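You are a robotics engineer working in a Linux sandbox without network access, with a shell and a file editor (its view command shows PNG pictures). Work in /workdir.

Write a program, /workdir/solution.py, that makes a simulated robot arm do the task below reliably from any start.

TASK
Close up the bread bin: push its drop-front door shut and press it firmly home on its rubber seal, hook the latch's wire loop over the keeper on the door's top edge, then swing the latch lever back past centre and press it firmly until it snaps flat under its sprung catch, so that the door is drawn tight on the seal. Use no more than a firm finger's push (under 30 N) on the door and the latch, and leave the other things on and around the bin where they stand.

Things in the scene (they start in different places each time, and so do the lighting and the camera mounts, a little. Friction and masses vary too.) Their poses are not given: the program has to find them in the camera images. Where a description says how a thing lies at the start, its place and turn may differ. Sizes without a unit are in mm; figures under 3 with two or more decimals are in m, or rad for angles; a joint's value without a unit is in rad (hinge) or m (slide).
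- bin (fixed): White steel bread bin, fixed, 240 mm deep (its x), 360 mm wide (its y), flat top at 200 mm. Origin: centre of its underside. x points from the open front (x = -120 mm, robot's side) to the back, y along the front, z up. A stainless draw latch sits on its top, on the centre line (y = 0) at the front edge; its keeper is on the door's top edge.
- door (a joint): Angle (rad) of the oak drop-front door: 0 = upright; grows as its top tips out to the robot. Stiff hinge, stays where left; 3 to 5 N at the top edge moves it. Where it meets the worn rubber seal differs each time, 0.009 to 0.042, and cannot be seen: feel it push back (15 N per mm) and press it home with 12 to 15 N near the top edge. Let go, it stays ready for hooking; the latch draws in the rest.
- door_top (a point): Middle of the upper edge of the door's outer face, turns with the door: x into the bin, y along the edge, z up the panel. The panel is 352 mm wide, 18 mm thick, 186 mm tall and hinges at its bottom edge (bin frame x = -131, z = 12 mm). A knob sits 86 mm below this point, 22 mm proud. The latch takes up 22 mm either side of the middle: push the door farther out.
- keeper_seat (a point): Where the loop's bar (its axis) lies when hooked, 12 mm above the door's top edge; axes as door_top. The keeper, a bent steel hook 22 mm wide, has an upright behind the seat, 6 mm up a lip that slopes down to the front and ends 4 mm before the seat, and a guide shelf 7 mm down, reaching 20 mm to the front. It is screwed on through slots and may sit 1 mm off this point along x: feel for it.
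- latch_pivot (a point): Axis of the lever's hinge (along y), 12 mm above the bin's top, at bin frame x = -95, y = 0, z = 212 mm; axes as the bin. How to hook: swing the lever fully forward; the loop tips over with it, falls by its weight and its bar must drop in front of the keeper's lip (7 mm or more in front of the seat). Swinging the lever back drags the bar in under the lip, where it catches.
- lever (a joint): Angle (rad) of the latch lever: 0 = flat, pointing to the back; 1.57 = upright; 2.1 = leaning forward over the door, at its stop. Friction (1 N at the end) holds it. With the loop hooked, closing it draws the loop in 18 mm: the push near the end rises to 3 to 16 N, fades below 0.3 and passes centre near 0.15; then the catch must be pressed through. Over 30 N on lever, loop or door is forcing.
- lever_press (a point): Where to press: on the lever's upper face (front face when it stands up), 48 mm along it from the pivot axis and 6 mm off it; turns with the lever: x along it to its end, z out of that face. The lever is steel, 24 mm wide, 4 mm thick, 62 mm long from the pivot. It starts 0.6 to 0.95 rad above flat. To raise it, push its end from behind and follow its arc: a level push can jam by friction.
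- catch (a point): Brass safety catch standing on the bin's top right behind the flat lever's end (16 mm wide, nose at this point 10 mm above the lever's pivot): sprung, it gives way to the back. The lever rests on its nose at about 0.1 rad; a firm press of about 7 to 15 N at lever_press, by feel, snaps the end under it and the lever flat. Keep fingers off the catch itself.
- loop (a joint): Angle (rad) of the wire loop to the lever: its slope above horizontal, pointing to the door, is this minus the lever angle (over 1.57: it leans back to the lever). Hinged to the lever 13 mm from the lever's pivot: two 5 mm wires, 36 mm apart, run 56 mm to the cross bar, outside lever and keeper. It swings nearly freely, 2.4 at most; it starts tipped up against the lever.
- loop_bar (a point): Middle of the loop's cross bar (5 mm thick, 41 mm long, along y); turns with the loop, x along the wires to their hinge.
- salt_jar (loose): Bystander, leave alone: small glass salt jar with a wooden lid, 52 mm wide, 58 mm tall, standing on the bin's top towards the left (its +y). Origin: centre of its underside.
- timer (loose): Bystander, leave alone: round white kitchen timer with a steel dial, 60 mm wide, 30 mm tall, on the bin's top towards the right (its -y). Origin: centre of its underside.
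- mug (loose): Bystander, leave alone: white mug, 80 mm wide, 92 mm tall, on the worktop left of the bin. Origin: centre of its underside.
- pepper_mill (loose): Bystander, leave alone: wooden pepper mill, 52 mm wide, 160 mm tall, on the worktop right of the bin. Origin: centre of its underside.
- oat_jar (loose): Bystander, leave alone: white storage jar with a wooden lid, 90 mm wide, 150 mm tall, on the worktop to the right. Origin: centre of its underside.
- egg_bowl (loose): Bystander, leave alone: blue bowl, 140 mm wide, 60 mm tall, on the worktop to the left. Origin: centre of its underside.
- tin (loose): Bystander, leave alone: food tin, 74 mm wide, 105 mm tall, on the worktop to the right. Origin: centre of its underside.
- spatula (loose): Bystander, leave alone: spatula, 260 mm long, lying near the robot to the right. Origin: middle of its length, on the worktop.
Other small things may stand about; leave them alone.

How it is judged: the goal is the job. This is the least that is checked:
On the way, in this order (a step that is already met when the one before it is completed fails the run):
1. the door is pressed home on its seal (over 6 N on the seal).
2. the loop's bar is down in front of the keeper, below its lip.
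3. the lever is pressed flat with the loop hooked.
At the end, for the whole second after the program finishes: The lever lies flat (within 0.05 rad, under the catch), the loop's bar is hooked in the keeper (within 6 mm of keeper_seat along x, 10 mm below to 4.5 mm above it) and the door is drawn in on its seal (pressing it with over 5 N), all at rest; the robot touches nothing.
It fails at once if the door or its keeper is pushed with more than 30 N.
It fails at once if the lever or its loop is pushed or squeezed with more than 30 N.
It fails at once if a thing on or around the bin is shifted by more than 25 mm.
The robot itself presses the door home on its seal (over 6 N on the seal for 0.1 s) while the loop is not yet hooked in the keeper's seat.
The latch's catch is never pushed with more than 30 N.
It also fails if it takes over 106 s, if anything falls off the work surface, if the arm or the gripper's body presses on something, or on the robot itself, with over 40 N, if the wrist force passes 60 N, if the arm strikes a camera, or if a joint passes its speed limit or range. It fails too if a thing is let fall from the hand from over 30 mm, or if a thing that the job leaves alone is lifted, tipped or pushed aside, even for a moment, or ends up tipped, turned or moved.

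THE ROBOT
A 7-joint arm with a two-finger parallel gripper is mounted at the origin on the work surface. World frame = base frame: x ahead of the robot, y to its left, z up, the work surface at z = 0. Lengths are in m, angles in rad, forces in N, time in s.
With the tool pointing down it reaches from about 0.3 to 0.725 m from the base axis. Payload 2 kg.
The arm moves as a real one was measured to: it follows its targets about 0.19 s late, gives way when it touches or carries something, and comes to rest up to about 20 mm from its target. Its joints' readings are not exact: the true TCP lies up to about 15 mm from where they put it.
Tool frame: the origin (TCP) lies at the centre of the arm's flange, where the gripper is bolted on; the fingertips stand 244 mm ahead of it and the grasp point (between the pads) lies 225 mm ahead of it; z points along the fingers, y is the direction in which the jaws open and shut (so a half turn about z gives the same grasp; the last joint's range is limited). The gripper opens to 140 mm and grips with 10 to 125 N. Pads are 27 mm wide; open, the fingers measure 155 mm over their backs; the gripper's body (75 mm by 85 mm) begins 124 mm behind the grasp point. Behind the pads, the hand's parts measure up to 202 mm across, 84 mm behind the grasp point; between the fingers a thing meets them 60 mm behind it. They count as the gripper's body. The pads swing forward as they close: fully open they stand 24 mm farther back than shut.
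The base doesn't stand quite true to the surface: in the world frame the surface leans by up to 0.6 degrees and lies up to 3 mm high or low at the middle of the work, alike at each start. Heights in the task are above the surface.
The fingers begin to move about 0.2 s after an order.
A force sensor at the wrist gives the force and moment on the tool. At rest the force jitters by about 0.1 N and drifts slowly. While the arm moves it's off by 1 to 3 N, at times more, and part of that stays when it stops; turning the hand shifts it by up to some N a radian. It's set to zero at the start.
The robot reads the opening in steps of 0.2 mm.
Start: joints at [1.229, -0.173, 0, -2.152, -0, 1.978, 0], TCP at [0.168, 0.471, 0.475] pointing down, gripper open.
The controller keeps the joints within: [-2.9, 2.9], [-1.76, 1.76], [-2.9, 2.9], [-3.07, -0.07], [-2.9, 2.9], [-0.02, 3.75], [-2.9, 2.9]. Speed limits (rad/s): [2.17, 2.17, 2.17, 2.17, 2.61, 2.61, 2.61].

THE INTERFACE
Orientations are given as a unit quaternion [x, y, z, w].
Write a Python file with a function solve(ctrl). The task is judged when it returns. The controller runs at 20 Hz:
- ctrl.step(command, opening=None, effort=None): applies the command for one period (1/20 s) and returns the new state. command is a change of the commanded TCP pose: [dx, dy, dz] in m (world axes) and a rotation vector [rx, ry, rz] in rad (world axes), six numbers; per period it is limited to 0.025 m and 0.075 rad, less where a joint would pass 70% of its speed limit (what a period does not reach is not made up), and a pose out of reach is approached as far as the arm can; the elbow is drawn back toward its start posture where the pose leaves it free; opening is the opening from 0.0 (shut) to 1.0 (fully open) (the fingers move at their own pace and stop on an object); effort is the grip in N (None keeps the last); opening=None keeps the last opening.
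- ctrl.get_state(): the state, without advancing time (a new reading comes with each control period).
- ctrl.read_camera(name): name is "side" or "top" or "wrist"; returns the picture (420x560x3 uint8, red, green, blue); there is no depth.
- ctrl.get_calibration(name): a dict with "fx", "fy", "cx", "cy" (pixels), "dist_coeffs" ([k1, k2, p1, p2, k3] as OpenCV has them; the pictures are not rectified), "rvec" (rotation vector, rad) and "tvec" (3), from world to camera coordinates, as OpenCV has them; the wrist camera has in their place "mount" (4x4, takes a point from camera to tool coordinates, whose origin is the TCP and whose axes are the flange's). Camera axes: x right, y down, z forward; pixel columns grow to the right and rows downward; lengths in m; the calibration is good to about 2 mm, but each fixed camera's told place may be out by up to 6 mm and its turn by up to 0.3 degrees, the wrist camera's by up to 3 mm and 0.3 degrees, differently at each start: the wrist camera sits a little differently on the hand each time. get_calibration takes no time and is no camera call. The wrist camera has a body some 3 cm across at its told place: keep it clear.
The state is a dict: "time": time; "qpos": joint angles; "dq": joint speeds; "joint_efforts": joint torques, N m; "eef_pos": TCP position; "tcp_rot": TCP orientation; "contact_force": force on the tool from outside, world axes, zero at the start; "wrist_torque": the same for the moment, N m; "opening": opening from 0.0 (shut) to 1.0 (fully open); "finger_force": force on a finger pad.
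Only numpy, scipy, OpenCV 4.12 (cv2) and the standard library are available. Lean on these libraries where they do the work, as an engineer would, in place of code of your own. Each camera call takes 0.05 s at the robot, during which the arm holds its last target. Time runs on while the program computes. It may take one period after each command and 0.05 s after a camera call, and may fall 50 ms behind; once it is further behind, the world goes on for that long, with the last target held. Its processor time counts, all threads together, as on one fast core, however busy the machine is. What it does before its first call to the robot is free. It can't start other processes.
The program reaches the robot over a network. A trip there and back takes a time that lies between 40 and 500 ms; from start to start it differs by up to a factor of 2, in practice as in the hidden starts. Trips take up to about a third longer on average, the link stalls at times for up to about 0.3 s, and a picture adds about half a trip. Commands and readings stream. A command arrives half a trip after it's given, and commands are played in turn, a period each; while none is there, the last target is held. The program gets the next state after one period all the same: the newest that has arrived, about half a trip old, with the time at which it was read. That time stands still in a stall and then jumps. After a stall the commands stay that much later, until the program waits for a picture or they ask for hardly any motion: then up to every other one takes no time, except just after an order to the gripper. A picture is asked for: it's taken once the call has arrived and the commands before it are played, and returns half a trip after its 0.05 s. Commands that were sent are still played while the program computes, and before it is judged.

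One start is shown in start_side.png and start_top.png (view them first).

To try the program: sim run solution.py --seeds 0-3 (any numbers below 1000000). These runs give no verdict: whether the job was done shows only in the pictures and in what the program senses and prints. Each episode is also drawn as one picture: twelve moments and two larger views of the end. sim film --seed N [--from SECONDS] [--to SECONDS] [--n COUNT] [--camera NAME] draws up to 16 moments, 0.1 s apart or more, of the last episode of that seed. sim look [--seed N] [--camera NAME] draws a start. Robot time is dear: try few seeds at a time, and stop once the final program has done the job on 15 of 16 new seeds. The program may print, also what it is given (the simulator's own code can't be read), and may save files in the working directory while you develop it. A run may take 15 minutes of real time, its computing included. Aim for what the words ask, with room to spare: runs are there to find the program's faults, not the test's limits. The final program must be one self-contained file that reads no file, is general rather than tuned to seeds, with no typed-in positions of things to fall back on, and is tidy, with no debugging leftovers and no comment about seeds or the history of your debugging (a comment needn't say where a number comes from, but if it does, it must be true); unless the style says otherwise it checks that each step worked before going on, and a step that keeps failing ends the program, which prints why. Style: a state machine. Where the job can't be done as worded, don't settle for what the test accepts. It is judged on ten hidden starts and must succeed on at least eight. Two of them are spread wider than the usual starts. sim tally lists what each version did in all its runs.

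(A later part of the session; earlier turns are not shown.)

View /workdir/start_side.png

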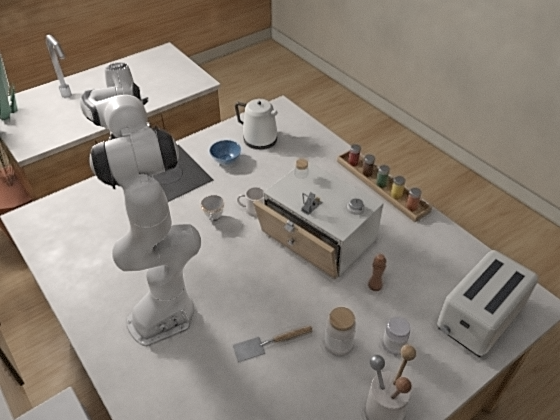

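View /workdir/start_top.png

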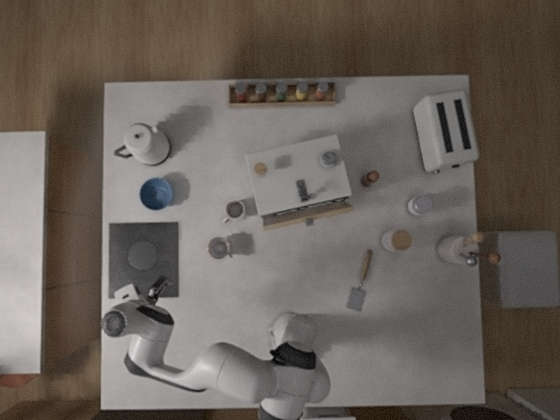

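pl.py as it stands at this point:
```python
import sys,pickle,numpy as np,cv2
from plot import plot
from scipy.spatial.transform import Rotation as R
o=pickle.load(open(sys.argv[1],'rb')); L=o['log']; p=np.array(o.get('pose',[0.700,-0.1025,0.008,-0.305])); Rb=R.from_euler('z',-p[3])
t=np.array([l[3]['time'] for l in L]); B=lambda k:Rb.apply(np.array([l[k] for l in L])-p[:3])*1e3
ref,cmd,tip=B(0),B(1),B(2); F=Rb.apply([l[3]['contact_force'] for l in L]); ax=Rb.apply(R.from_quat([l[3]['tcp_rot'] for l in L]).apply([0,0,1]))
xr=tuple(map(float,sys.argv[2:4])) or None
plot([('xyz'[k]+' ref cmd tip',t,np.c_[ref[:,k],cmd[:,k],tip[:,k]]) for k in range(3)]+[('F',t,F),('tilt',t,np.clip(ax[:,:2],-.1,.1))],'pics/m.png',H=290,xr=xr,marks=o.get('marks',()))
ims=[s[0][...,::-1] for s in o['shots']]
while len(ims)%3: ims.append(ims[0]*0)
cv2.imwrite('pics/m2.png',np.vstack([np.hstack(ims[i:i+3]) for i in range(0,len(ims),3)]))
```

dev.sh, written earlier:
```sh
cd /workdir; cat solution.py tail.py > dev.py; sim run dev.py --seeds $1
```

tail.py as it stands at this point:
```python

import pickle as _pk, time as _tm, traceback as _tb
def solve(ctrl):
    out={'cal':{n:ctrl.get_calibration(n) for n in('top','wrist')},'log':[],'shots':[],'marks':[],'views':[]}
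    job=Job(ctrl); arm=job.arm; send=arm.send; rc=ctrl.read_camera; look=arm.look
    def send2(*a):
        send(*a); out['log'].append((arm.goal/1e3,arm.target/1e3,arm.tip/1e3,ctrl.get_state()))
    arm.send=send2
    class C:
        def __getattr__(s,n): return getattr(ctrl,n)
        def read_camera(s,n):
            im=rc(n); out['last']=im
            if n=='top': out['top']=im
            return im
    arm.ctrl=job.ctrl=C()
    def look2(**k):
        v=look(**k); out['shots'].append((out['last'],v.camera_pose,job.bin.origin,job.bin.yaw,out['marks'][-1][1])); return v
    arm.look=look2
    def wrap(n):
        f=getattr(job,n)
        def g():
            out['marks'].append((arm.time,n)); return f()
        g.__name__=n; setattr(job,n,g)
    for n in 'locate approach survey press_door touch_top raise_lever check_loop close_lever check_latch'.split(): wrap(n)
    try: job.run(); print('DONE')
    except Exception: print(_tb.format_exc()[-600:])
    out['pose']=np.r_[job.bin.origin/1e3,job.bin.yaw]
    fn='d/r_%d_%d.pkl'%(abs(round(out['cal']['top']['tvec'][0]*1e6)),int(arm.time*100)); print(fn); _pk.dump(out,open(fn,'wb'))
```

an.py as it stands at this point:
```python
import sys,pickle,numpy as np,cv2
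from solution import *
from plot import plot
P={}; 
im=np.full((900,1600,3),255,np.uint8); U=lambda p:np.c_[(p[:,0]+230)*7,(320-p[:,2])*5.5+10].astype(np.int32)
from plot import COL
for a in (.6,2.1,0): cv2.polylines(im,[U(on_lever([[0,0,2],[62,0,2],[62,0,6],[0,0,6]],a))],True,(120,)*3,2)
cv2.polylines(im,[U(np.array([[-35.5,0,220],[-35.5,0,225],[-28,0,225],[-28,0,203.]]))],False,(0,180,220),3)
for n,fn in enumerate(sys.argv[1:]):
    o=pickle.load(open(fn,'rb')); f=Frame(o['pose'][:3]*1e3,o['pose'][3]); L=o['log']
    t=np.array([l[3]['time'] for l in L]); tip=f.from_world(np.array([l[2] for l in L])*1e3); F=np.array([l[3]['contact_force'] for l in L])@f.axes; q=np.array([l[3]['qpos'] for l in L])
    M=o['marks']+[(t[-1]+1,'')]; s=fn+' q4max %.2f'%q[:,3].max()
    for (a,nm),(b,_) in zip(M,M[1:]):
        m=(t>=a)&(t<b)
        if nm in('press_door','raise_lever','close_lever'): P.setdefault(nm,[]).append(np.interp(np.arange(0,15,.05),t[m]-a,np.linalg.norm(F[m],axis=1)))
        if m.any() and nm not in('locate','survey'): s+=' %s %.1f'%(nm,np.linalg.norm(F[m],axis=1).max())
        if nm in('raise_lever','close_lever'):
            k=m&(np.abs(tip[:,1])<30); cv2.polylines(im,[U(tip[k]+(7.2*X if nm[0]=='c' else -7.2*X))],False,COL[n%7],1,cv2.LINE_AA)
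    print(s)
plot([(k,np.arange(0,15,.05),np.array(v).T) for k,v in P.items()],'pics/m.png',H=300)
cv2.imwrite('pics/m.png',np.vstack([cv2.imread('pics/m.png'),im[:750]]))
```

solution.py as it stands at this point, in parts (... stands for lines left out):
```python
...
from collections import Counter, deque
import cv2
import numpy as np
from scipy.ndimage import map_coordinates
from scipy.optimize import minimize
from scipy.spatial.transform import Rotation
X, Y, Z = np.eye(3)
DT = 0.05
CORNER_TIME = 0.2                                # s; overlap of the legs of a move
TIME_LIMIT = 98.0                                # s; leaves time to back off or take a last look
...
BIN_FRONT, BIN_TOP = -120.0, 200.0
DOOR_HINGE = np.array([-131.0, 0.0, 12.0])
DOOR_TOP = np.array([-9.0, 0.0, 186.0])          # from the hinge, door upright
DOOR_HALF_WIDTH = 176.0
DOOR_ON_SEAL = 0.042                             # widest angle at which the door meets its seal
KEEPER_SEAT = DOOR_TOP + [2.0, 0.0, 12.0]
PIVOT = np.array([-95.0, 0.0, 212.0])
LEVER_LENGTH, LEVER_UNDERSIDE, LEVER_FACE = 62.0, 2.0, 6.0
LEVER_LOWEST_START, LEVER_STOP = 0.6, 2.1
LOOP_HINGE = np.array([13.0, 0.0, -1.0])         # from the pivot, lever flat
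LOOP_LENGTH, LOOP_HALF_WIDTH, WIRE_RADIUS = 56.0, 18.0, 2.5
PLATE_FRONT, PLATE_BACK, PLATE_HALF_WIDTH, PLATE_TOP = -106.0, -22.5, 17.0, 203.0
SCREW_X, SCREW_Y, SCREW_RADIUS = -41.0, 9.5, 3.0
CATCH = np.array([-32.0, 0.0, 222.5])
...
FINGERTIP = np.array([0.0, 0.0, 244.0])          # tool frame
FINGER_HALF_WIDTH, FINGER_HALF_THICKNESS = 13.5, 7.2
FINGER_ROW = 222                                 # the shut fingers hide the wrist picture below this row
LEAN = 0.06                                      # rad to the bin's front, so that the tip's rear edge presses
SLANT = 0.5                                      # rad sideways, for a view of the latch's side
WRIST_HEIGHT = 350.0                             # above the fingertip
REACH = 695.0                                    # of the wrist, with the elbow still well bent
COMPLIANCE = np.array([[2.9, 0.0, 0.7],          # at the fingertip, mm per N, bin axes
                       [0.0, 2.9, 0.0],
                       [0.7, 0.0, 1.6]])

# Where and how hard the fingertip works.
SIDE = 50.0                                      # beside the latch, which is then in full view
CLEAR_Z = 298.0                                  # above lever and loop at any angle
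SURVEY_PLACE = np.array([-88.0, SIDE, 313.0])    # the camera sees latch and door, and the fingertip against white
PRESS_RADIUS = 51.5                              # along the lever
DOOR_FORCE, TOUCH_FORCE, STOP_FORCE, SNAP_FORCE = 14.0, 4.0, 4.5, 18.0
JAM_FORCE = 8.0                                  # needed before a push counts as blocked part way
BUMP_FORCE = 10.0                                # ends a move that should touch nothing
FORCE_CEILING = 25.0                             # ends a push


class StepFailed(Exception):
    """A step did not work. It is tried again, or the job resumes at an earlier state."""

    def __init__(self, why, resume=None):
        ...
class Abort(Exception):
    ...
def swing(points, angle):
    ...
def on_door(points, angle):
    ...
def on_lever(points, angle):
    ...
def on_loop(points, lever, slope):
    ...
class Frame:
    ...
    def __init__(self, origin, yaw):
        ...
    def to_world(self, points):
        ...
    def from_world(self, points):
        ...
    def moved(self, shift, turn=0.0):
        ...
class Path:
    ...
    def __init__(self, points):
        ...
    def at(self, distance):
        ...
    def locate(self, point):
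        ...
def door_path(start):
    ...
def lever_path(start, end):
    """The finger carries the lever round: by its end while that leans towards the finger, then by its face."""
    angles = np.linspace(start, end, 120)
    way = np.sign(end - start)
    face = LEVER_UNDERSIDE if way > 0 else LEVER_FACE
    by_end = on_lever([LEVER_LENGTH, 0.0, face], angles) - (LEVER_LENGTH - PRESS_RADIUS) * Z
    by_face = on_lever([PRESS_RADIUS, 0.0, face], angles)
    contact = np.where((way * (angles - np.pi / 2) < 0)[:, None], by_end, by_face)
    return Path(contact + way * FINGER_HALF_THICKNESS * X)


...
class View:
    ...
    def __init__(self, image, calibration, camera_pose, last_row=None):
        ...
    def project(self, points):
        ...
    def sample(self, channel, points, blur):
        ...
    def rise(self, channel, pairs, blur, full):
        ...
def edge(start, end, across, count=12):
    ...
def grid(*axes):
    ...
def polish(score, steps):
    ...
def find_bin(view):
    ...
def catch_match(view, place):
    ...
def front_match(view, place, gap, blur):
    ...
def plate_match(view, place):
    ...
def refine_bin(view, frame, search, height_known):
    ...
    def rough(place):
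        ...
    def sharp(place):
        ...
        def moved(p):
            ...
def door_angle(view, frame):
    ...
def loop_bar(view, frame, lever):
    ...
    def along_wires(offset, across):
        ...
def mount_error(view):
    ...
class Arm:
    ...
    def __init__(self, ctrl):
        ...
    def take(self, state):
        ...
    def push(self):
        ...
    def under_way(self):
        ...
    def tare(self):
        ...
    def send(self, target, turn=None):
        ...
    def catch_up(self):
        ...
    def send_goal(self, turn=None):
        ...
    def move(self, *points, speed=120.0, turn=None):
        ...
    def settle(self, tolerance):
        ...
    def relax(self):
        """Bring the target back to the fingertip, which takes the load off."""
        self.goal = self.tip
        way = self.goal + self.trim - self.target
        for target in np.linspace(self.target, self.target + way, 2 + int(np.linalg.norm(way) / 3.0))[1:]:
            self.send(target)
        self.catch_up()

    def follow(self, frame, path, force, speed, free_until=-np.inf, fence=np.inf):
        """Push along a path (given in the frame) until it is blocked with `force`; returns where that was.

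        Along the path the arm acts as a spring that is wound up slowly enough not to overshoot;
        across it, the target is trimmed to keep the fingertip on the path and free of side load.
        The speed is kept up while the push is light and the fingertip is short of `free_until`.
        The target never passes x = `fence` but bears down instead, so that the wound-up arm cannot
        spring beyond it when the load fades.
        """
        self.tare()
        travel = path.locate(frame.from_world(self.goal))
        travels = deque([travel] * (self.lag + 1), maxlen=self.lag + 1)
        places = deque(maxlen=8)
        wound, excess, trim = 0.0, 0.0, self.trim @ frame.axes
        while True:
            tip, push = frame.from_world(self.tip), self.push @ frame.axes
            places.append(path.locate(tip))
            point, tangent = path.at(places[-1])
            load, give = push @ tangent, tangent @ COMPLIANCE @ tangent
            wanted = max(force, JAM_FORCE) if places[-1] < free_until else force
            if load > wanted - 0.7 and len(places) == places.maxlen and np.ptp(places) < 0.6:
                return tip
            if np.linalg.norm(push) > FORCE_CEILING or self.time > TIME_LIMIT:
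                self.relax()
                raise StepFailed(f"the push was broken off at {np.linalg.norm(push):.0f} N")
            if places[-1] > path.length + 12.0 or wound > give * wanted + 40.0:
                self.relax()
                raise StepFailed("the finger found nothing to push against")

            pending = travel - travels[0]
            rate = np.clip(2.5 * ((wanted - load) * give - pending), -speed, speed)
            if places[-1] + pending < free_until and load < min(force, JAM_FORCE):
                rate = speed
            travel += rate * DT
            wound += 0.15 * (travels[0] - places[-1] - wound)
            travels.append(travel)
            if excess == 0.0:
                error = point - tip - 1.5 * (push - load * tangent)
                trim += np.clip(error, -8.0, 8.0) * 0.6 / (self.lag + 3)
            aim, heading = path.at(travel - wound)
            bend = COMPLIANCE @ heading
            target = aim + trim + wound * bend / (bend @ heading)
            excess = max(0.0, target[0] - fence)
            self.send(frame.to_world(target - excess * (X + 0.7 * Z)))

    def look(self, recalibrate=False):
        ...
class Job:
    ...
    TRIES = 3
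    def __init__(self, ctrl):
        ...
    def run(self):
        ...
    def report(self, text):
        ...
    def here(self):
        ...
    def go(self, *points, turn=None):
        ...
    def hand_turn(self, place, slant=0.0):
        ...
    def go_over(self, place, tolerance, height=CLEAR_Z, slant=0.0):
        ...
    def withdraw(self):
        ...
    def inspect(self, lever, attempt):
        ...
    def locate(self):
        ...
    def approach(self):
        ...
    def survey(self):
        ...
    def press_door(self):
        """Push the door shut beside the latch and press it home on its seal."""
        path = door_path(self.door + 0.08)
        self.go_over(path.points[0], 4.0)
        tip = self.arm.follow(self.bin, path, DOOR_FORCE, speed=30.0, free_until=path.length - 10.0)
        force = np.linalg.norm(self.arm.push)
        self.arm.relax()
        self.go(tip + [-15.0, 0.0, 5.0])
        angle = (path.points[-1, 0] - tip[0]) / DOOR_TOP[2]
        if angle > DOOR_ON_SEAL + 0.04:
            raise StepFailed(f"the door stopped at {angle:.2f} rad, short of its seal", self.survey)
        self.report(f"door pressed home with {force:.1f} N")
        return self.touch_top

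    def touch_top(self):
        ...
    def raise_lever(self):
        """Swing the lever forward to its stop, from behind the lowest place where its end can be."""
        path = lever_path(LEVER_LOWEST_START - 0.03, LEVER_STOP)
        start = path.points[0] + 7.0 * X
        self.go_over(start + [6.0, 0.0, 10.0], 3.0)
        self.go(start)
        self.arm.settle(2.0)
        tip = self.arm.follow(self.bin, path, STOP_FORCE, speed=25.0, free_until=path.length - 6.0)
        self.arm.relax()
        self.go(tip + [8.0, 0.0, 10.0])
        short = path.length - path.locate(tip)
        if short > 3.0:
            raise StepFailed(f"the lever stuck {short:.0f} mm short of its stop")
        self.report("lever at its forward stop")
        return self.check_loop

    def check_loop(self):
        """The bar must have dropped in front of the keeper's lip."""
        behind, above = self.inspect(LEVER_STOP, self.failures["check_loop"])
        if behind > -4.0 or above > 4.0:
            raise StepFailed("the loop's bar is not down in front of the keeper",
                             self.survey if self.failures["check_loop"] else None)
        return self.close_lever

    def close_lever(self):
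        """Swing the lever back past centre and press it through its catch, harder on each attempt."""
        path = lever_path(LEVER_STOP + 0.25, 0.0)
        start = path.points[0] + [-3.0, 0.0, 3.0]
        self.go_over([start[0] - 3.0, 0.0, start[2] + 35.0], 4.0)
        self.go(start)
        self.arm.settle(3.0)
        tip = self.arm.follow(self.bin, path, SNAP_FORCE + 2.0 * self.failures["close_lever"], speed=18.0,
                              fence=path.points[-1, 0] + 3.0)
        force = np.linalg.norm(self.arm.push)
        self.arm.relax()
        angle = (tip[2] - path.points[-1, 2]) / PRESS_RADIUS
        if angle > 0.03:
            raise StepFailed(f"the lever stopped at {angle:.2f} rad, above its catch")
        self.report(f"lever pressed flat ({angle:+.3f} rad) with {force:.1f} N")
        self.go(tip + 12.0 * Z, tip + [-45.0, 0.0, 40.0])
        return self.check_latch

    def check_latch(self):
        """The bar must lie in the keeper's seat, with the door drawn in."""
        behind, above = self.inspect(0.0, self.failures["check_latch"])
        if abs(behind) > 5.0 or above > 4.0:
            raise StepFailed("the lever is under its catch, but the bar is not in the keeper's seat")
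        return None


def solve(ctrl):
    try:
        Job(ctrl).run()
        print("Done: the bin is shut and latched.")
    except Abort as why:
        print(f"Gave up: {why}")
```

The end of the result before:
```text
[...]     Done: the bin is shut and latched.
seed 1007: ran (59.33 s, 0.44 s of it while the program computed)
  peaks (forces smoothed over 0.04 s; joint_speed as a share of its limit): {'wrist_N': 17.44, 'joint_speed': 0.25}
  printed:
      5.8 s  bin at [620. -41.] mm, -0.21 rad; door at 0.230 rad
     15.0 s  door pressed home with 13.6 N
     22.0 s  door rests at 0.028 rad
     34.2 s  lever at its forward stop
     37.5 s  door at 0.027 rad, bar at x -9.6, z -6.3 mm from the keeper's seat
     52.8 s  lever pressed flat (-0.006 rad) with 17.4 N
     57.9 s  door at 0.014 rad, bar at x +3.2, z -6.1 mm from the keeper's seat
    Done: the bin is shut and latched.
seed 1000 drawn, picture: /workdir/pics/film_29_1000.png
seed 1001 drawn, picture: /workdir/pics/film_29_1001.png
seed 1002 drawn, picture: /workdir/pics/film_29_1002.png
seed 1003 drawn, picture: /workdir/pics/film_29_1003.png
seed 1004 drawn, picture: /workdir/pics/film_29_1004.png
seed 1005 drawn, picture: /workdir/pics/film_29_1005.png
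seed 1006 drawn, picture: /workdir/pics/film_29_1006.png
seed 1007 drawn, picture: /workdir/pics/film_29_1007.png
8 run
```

```bash
cd /workdir; mv d/r_* d/old/; bash dev.sh 1002 >/dev/null; f=$(ls d/r_*); python3 an.py $f; cp pics/m.png pics/m3.png; python3 pl.py $f 44 88
```

View /workdir/pics/m3.png

View /workdir/pics/m.png

```text
d/r_46413_8925.pkl q4max -1.33 approach 2.1 press_door 13.8 touch_top 4.2 raise_lever 4.3 check_loop 1.4 close_lever 17.7 close_lever 19.7 close_lever 33.4 check_latch 1.4
```

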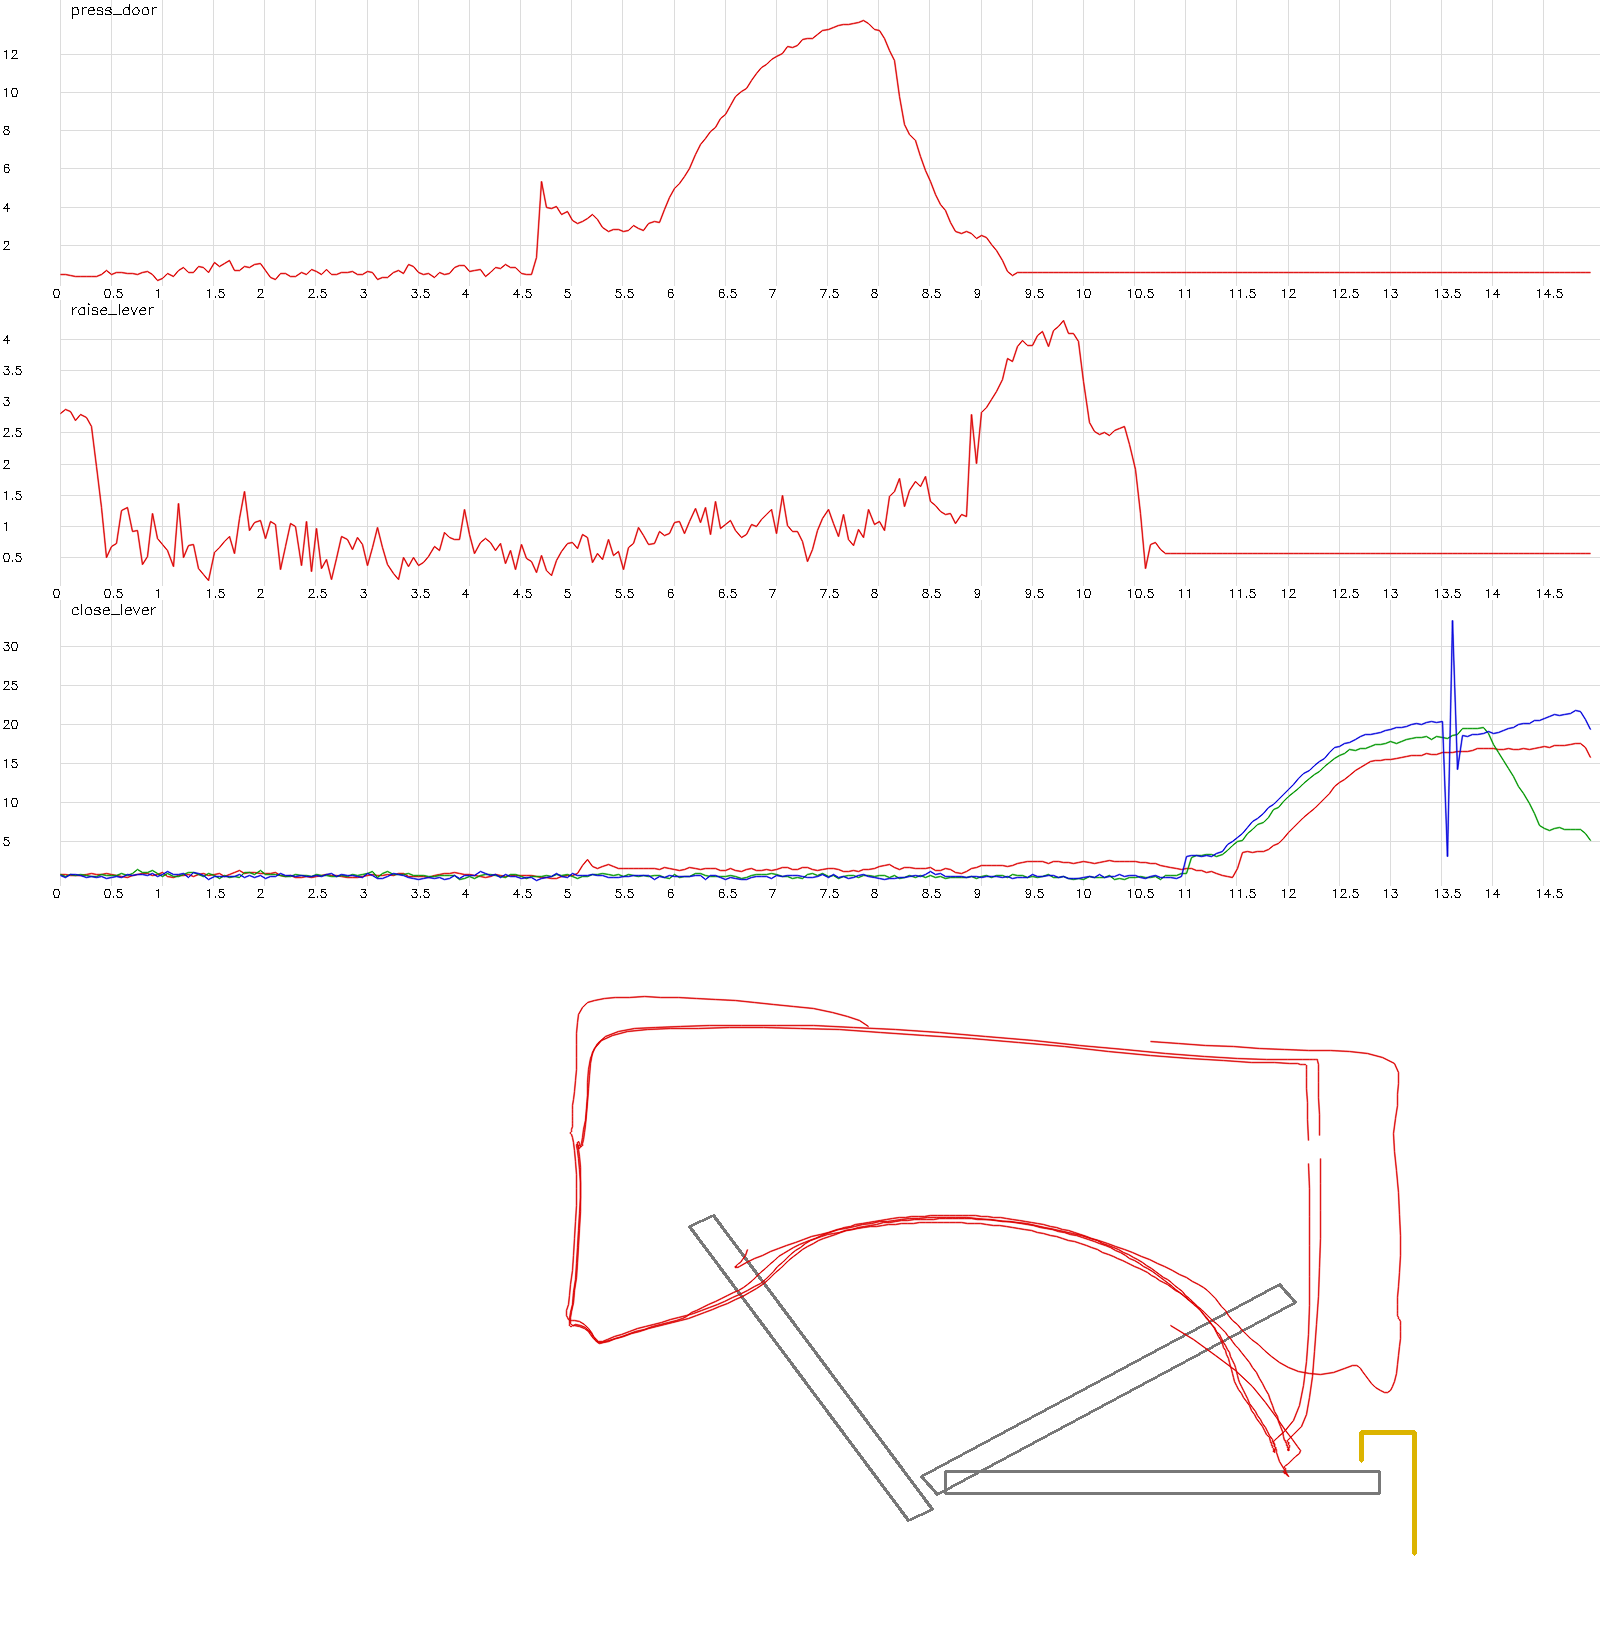

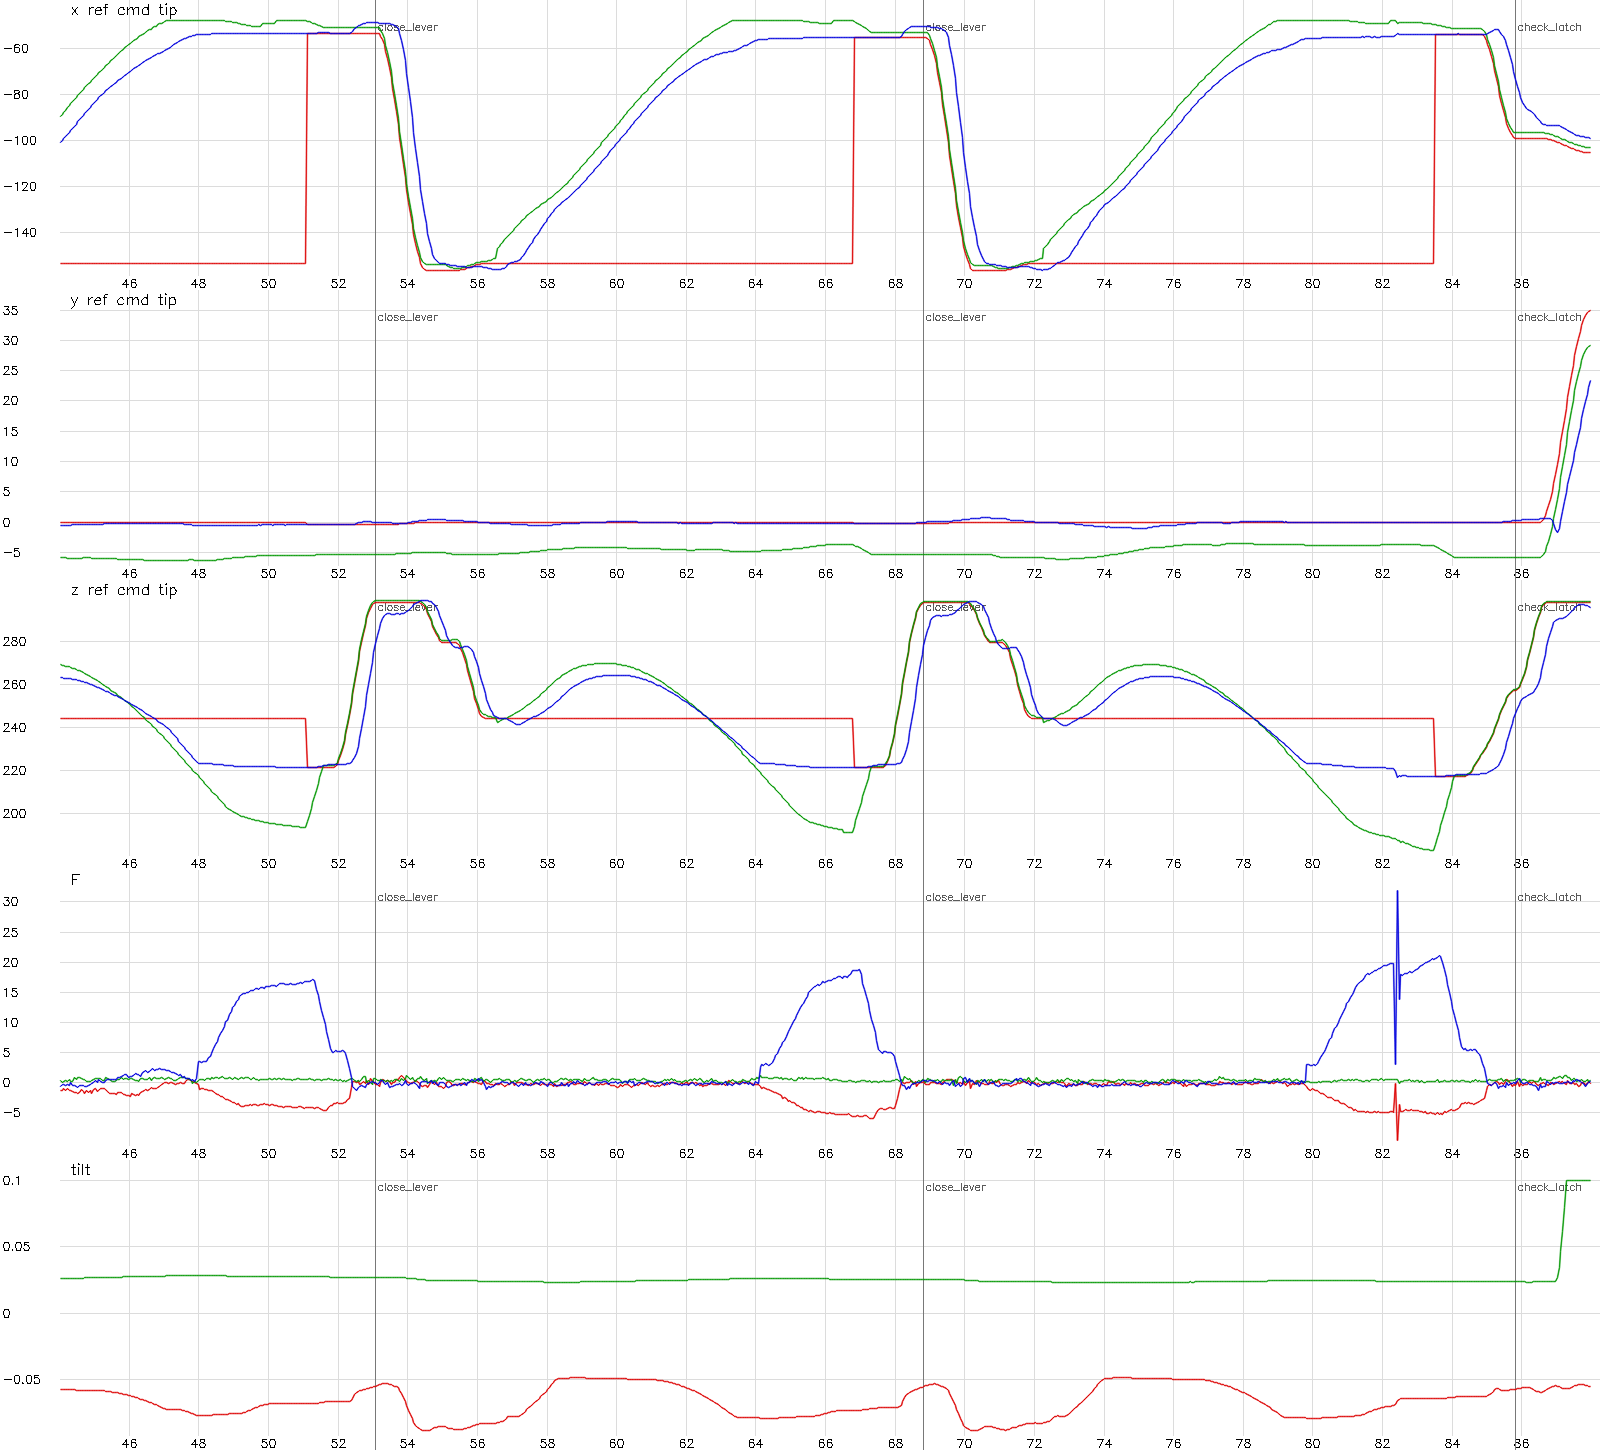

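```bash
cd /workdir; cat > sn.py <<'E'
import sys,pickle,numpy as np,glob,os
from solution import *
for fn in sorted(sys.argv[1:],key=lambda f:(os.path.basename(f)[:7],os.path.getmtime(f))):
    o=pickle.load(open(fn,'rb')); f=Frame(o['pose'][:3]*1e3,o['pose'][3]); L=o['log']
    t=np.array([l[3]['time'] for l in L]); tip=f.from_world(np.array([l[2] for l in L])*1e3); F=np.array([l[3]['contact_force'] for l in L])@f.axes; T=np.array([l[3]['wrist_torque'] for l in L])@f.axes
    fl=f.from_world(np.array([l[3]['eef_pos'] for l in L])*1e3); op=np.array([l[3]['opening'] for l in L])*140
    t0=[a for a,n in o['marks'] if n=='close_lever'][-1]
    i=np.where((t>t0)&(tip[:,2]<219.3))[0][0]; b=np.where((t>t0)&(tip[:,0]<-148)&(tip[:,2]<260))[0]
    F=F-F[b].mean(0); T=T-T[b].mean(0); lean=(tip-fl)[:,0]/244; T[:,1]+=2.0*(lean-lean[b].mean())
    j=i-8+np.argmax(F[i-8:i,2]); s=slice(j-2,j+1); Fm=F[s].mean(0); rx=(-243*Fm[0]-T[s,1].mean()*1e3)/Fm[2]
    print(os.path.basename(fn),'snap F',F[j].round(1),'edge r %.1f z %.1f lean %.3f  r from torque %.1f  opening %.1f'%(tip[j,0]+95+7.2,tip[j,2],lean[j],fl[j,0]+rx+95,op[j]),'M %.0f'%(F[j,2]*(tip[j,0]+102.2)-F[j,0]*10))
E
python3 sn.py d/old/* d/r_*
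```

```text
r_17619_5059.pkl snap F [-0.3  0.3 10.1] edge r 54.4 z 223.0 lean -0.066  r from torque 16.6  opening -0.0 M 553
r_17619_5700.pkl snap F [-3.4  0.1 12.9] edge r 48.2 z 222.1 lean -0.076  r from torque 4.5  opening -0.0 M 654
r_30001_5181.pkl snap F [-2.2 -0.4 10.1] edge r 53.1 z 222.2 lean -0.078  r from torque 2.6  opening -0.0 M 559
r_30649_5429.pkl snap F [-1.5  0.8  9.1] edge r 51.9 z 222.4 lean -0.072  r from torque 21.3  opening -0.0 M 488
r_38789_5023.pkl snap F [-1.8 -1.   9.7] edge r 51.1 z 221.8 lean -0.080  r from torque 12.3  opening -0.0 M 514
r_42318_8298.pkl snap F [-4.7 -0.7 14.4] edge r 45.2 z 221.3 lean -0.080  r from torque 0.6  opening -0.0 M 699
r_46413_8925.pkl snap F [-4.8  0.3 20.2] edge r 47.4 z 221.3 lean -0.069  r from torque 2.7  opening -0.0 M 1005
r_53747_5364.pkl snap F [-3.9 -0.6 15.2] edge r 50.9 z 221.8 lean -0.079  r from torque 3.4  opening -0.0 M 812
r_53829_5311.pkl snap F [-2.7 -0.8  8.7] edge r 51.6 z 222.4 lean -0.081  r from torque 8.4  opening -0.0 M 474
r_53829_5727.pkl snap F [-2.5 -1.1  8.9] edge r 50.9 z 222.2 lean -0.080  r from torque 7.3  opening -0.0 M 477
r_58710_5540.pkl snap F [-1.1  0.8  9.8] edge r 57.2 z 222.9 lean -0.076  r from torque 2.1  opening -0.0 M 574
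r_58710_5797.pkl snap F [-3.   0.5 14. ] edge r 47.9 z 221.7 lean -0.066  r from torque 12.0  opening -0.0 M 703
r_58710_6941.pkl snap F [-2.6  0.9 13.7] edge r 49.2 z 221.8 lean -0.065  r from torque 9.1  opening -0.0 M 700
r_65615_5315.pkl snap F [-0.6 -0.2  3.5] edge r 56.0 z 223.9 lean -0.079  r from torque 1.5  opening -0.0 M 203
r_65615_5558.pkl snap F [-0.4  0.2  5.2] edge r 48.5 z 222.3 lean -0.075  r from torque 3.0  opening -0.0 M 256
r_s1.pkl snap F [-2.8  0.3 14.6] edge r 50.5 z 222.2 lean -0.063  r from torque 18.5  opening -0.0 M 767
```

```bash
cd /workdir; cp solution.py v1.py; python3 - <<'E'
s=open('solution.py').read()
def rep(a,b):
    global s
    assert s.count(a)==1,a; s=s.replace(a,b)
rep('''PRESS_RADIUS = 51.5                              # along the lever
DOOR_FORCE, TOUCH_FORCE, STOP_FORCE, SNAP_FORCE = 14.0, 4.0, 4.5, 18.0
JAM_FORCE = 8.0                                  # needed before a push counts as blocked part way
''','''SWING_RADIUS, SNAP_RADIUS = 51.5, 54.5           # of the fingertip's edge, along the lever
DOOR_FORCE, TOUCH_FORCE, STOP_FORCE, SNAP_FORCE = 14.0, 4.0, 4.5, 18.5
RAISE_FORCE, DRAW_FORCE = 8.0, 20.0              # the most that swinging the lever forward, and back, may take
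''')
s=s.replace('PRESS_RADIUS','SWING_RADIUS')
rep('speed, free_until=-np.inf, fence=np.inf):','speed, on_way=0.0, last=np.inf, fence=np.inf):')
rep('''        The speed is kept up while the push is light and the fingertip is short of `free_until`.
''','''        Before the `last` mm of the path, the push may rise to `on_way` and the speed is kept up.
''')
rep('wanted = max(force, JAM_FORCE) if places[-1] < free_until else force','wanted = on_way if places[-1] < path.length - last else force')
rep('if places[-1] + pending < free_until and load < min(force, JAM_FORCE):','if places[-1] + pending < path.length - last and load < on_way / 2:')
rep('speed=30.0, free_until=path.length - 10.0)','speed=30.0, on_way=DOOR_FORCE, last=10.0)')
rep('speed=25.0, free_until=path.length - 6.0)','speed=25.0, on_way=RAISE_FORCE, last=6.0)')
rep('wound > give * wanted + 40.0','wound > give * max(force, on_way) + 40.0')
a=s.index('    def close_lever'); b=s.index('    def check_latch')
s=s[:a]+'''    def close_lever(self):
        """Swing the lever back past centre, until it rests on its catch."""
        path = lever_path(LEVER_STOP + 0.25, 0.0)
        start = path.points[0] + [-3.0, 0.0, 3.0]
        self.go_over([start[0] - 3.0, 0.0, start[2] + 35.0], 4.0)
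        self.go(start)
        self.arm.settle(3.0)
        tip = self.arm.follow(self.bin, path, STOP_FORCE, speed=20.0, on_way=DRAW_FORCE, last=10.0,
                              fence=path.points[-1, 0] + 3.0)
        self.arm.relax()
        angle = (path.length - path.locate(tip)) / SWING_RADIUS
        if angle > 0.2:
            raise StepFailed(f"the lever stuck at {angle:.2f} rad, short of its centre")
        self.report(f"lever swung back to {angle:.2f} rad")
        return self.snap_lever

    def snap_lever(self):
        """Press the lever through its catch near its end, where that takes least; harder on each attempt."""
        flat = on_lever([SNAP_RADIUS - FINGER_HALF_THICKNESS, 0.0, LEVER_FACE], 0.0)
        path = Path(np.linspace(flat + 13.0 * Z, flat, 14))
        self.go_over(path.points[0], 1.2, height=flat[2] + 22.0)
        tip = self.arm.follow(self.bin, path, SNAP_FORCE + 1.5 * self.failures["snap_lever"], speed=14.0)
        force = np.linalg.norm(self.arm.push)
        self.arm.relax()
        self.go(tip + [-8.0, 0.0, 12.0], tip + [-45.0, 0.0, 40.0])
        angle = (tip[2] - flat[2]) / SNAP_RADIUS
        if angle > 0.03:
            raise StepFailed(f"the lever stopped at {angle:.2f} rad, above its catch")
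        self.report(f"lever pressed flat ({angle:+.3f} rad) with {force:.1f} N, {tip[0] - flat[0]:+.1f} mm off the aim")
        return self.check_latch

'''+s[b:]
open('solution.py','w').write(s)
E
sed -i 's/close_lever check_latch/close_lever snap_lever check_latch/' tail.py
sed -i "s/if nm in('press_door','raise_lever','close_lever')/if nm in('snap_lever','raise_lever','close_lever')/; s/if nm in('raise_lever','close_lever'):/if nm in('raise_lever','close_lever','snap_lever'):/; s/nm\[0\]=='c'/nm[0] in 'cs'/" an.py
mv d/r_* d/old/; bash dev.sh 9,1002; python3 an.py d/r_*; python3 sn.py d/r_*
```

View /workdir/pics/m.png

```text
seed 9: ran (63.29 s, 0.61 s of it while the program computed)
  peaks (forces smoothed over 0.04 s; joint_speed as a share of its limit): {'wrist_N': 17.87, 'joint_speed': 0.32}
  printed:
      6.2 s  bin at [719. -37.] mm, 0.14 rad; door at 0.261 rad
     16.1 s  door pressed home with 13.4 N
     23.4 s  door rests at 0.041 rad
     34.5 s  lever at its forward stop
     37.8 s  door at 0.036 rad, bar at x -7.6, z -6.7 mm from the keeper's seat
     49.4 s  lever swung back to 0.10 rad
     58.4 s  lever pressed flat (-0.008 rad) with 17.9 N, -3.0 mm off the aim
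     61.8 s  door at 0.010 rad, bar at x +2.5, z -6.7 mm from the keeper's seat
    DONE
    d/r_58710_6175.pkl
seed 1002: ran (65.89 s, 0.57 s of it while the program computed)
  peaks (forces smoothed over 0.04 s; joint_speed as a share of its limit): {'wrist_N': 22.8, 'joint_speed': 0.28}
  printed:
      5.9 s  bin at [657. -65.] mm, -0.09 rad; door at 0.190 rad
     15.4 s  door pressed home with 13.4 N
     22.4 s  door rests at 0.013 rad
     33.2 s  lever at its forward stop
     36.4 s  door at 0.014 rad, bar at x -11.9, z -6.9 mm from the keeper's seat
     48.0 s  lever swung back to 0.12 rad
     60.9 s  lever pressed flat (-0.007 rad) with 17.9 N, -4.3 mm off the aim
     64.4 s  door at 0.007 rad, bar at x +1.9, z -6.2 mm from the keeper's seat
    DONE
    d/r_46413_6435.pkl
seed 9 drawn, picture: /workdir/pics/film_32_9.png
seed 1002 drawn, picture: /workdir/pics/film_32_1002.png
2 run
d/r_46413_6435.pkl q4max -1.33 approach 2.1 press_door 13.8 touch_top 4.2 raise_lever 4.3 check_loop 1.4 close_lever 4.1 snap_lever 24.2 check_latch 1.5
d/r_58710_6175.pkl q4max -1.07 approach 1.8 press_door 13.9 touch_top 4.2 raise_lever 3.5 check_loop 1.2 close_lever 10.0 snap_lever 17.6 check_latch 1.3
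r_46413_6435.pkl snap F [-0.9  0.1 17.6] edge r 51.3 z 221.7 lean -0.042  r from torque 21.7  opening -0.0 M 911
r_58710_6175.pkl snap F [-2.5  0.7 13. ] edge r 50.9 z 222.1 lean -0.069  r from torque 6.4  opening -0.0 M 685
```

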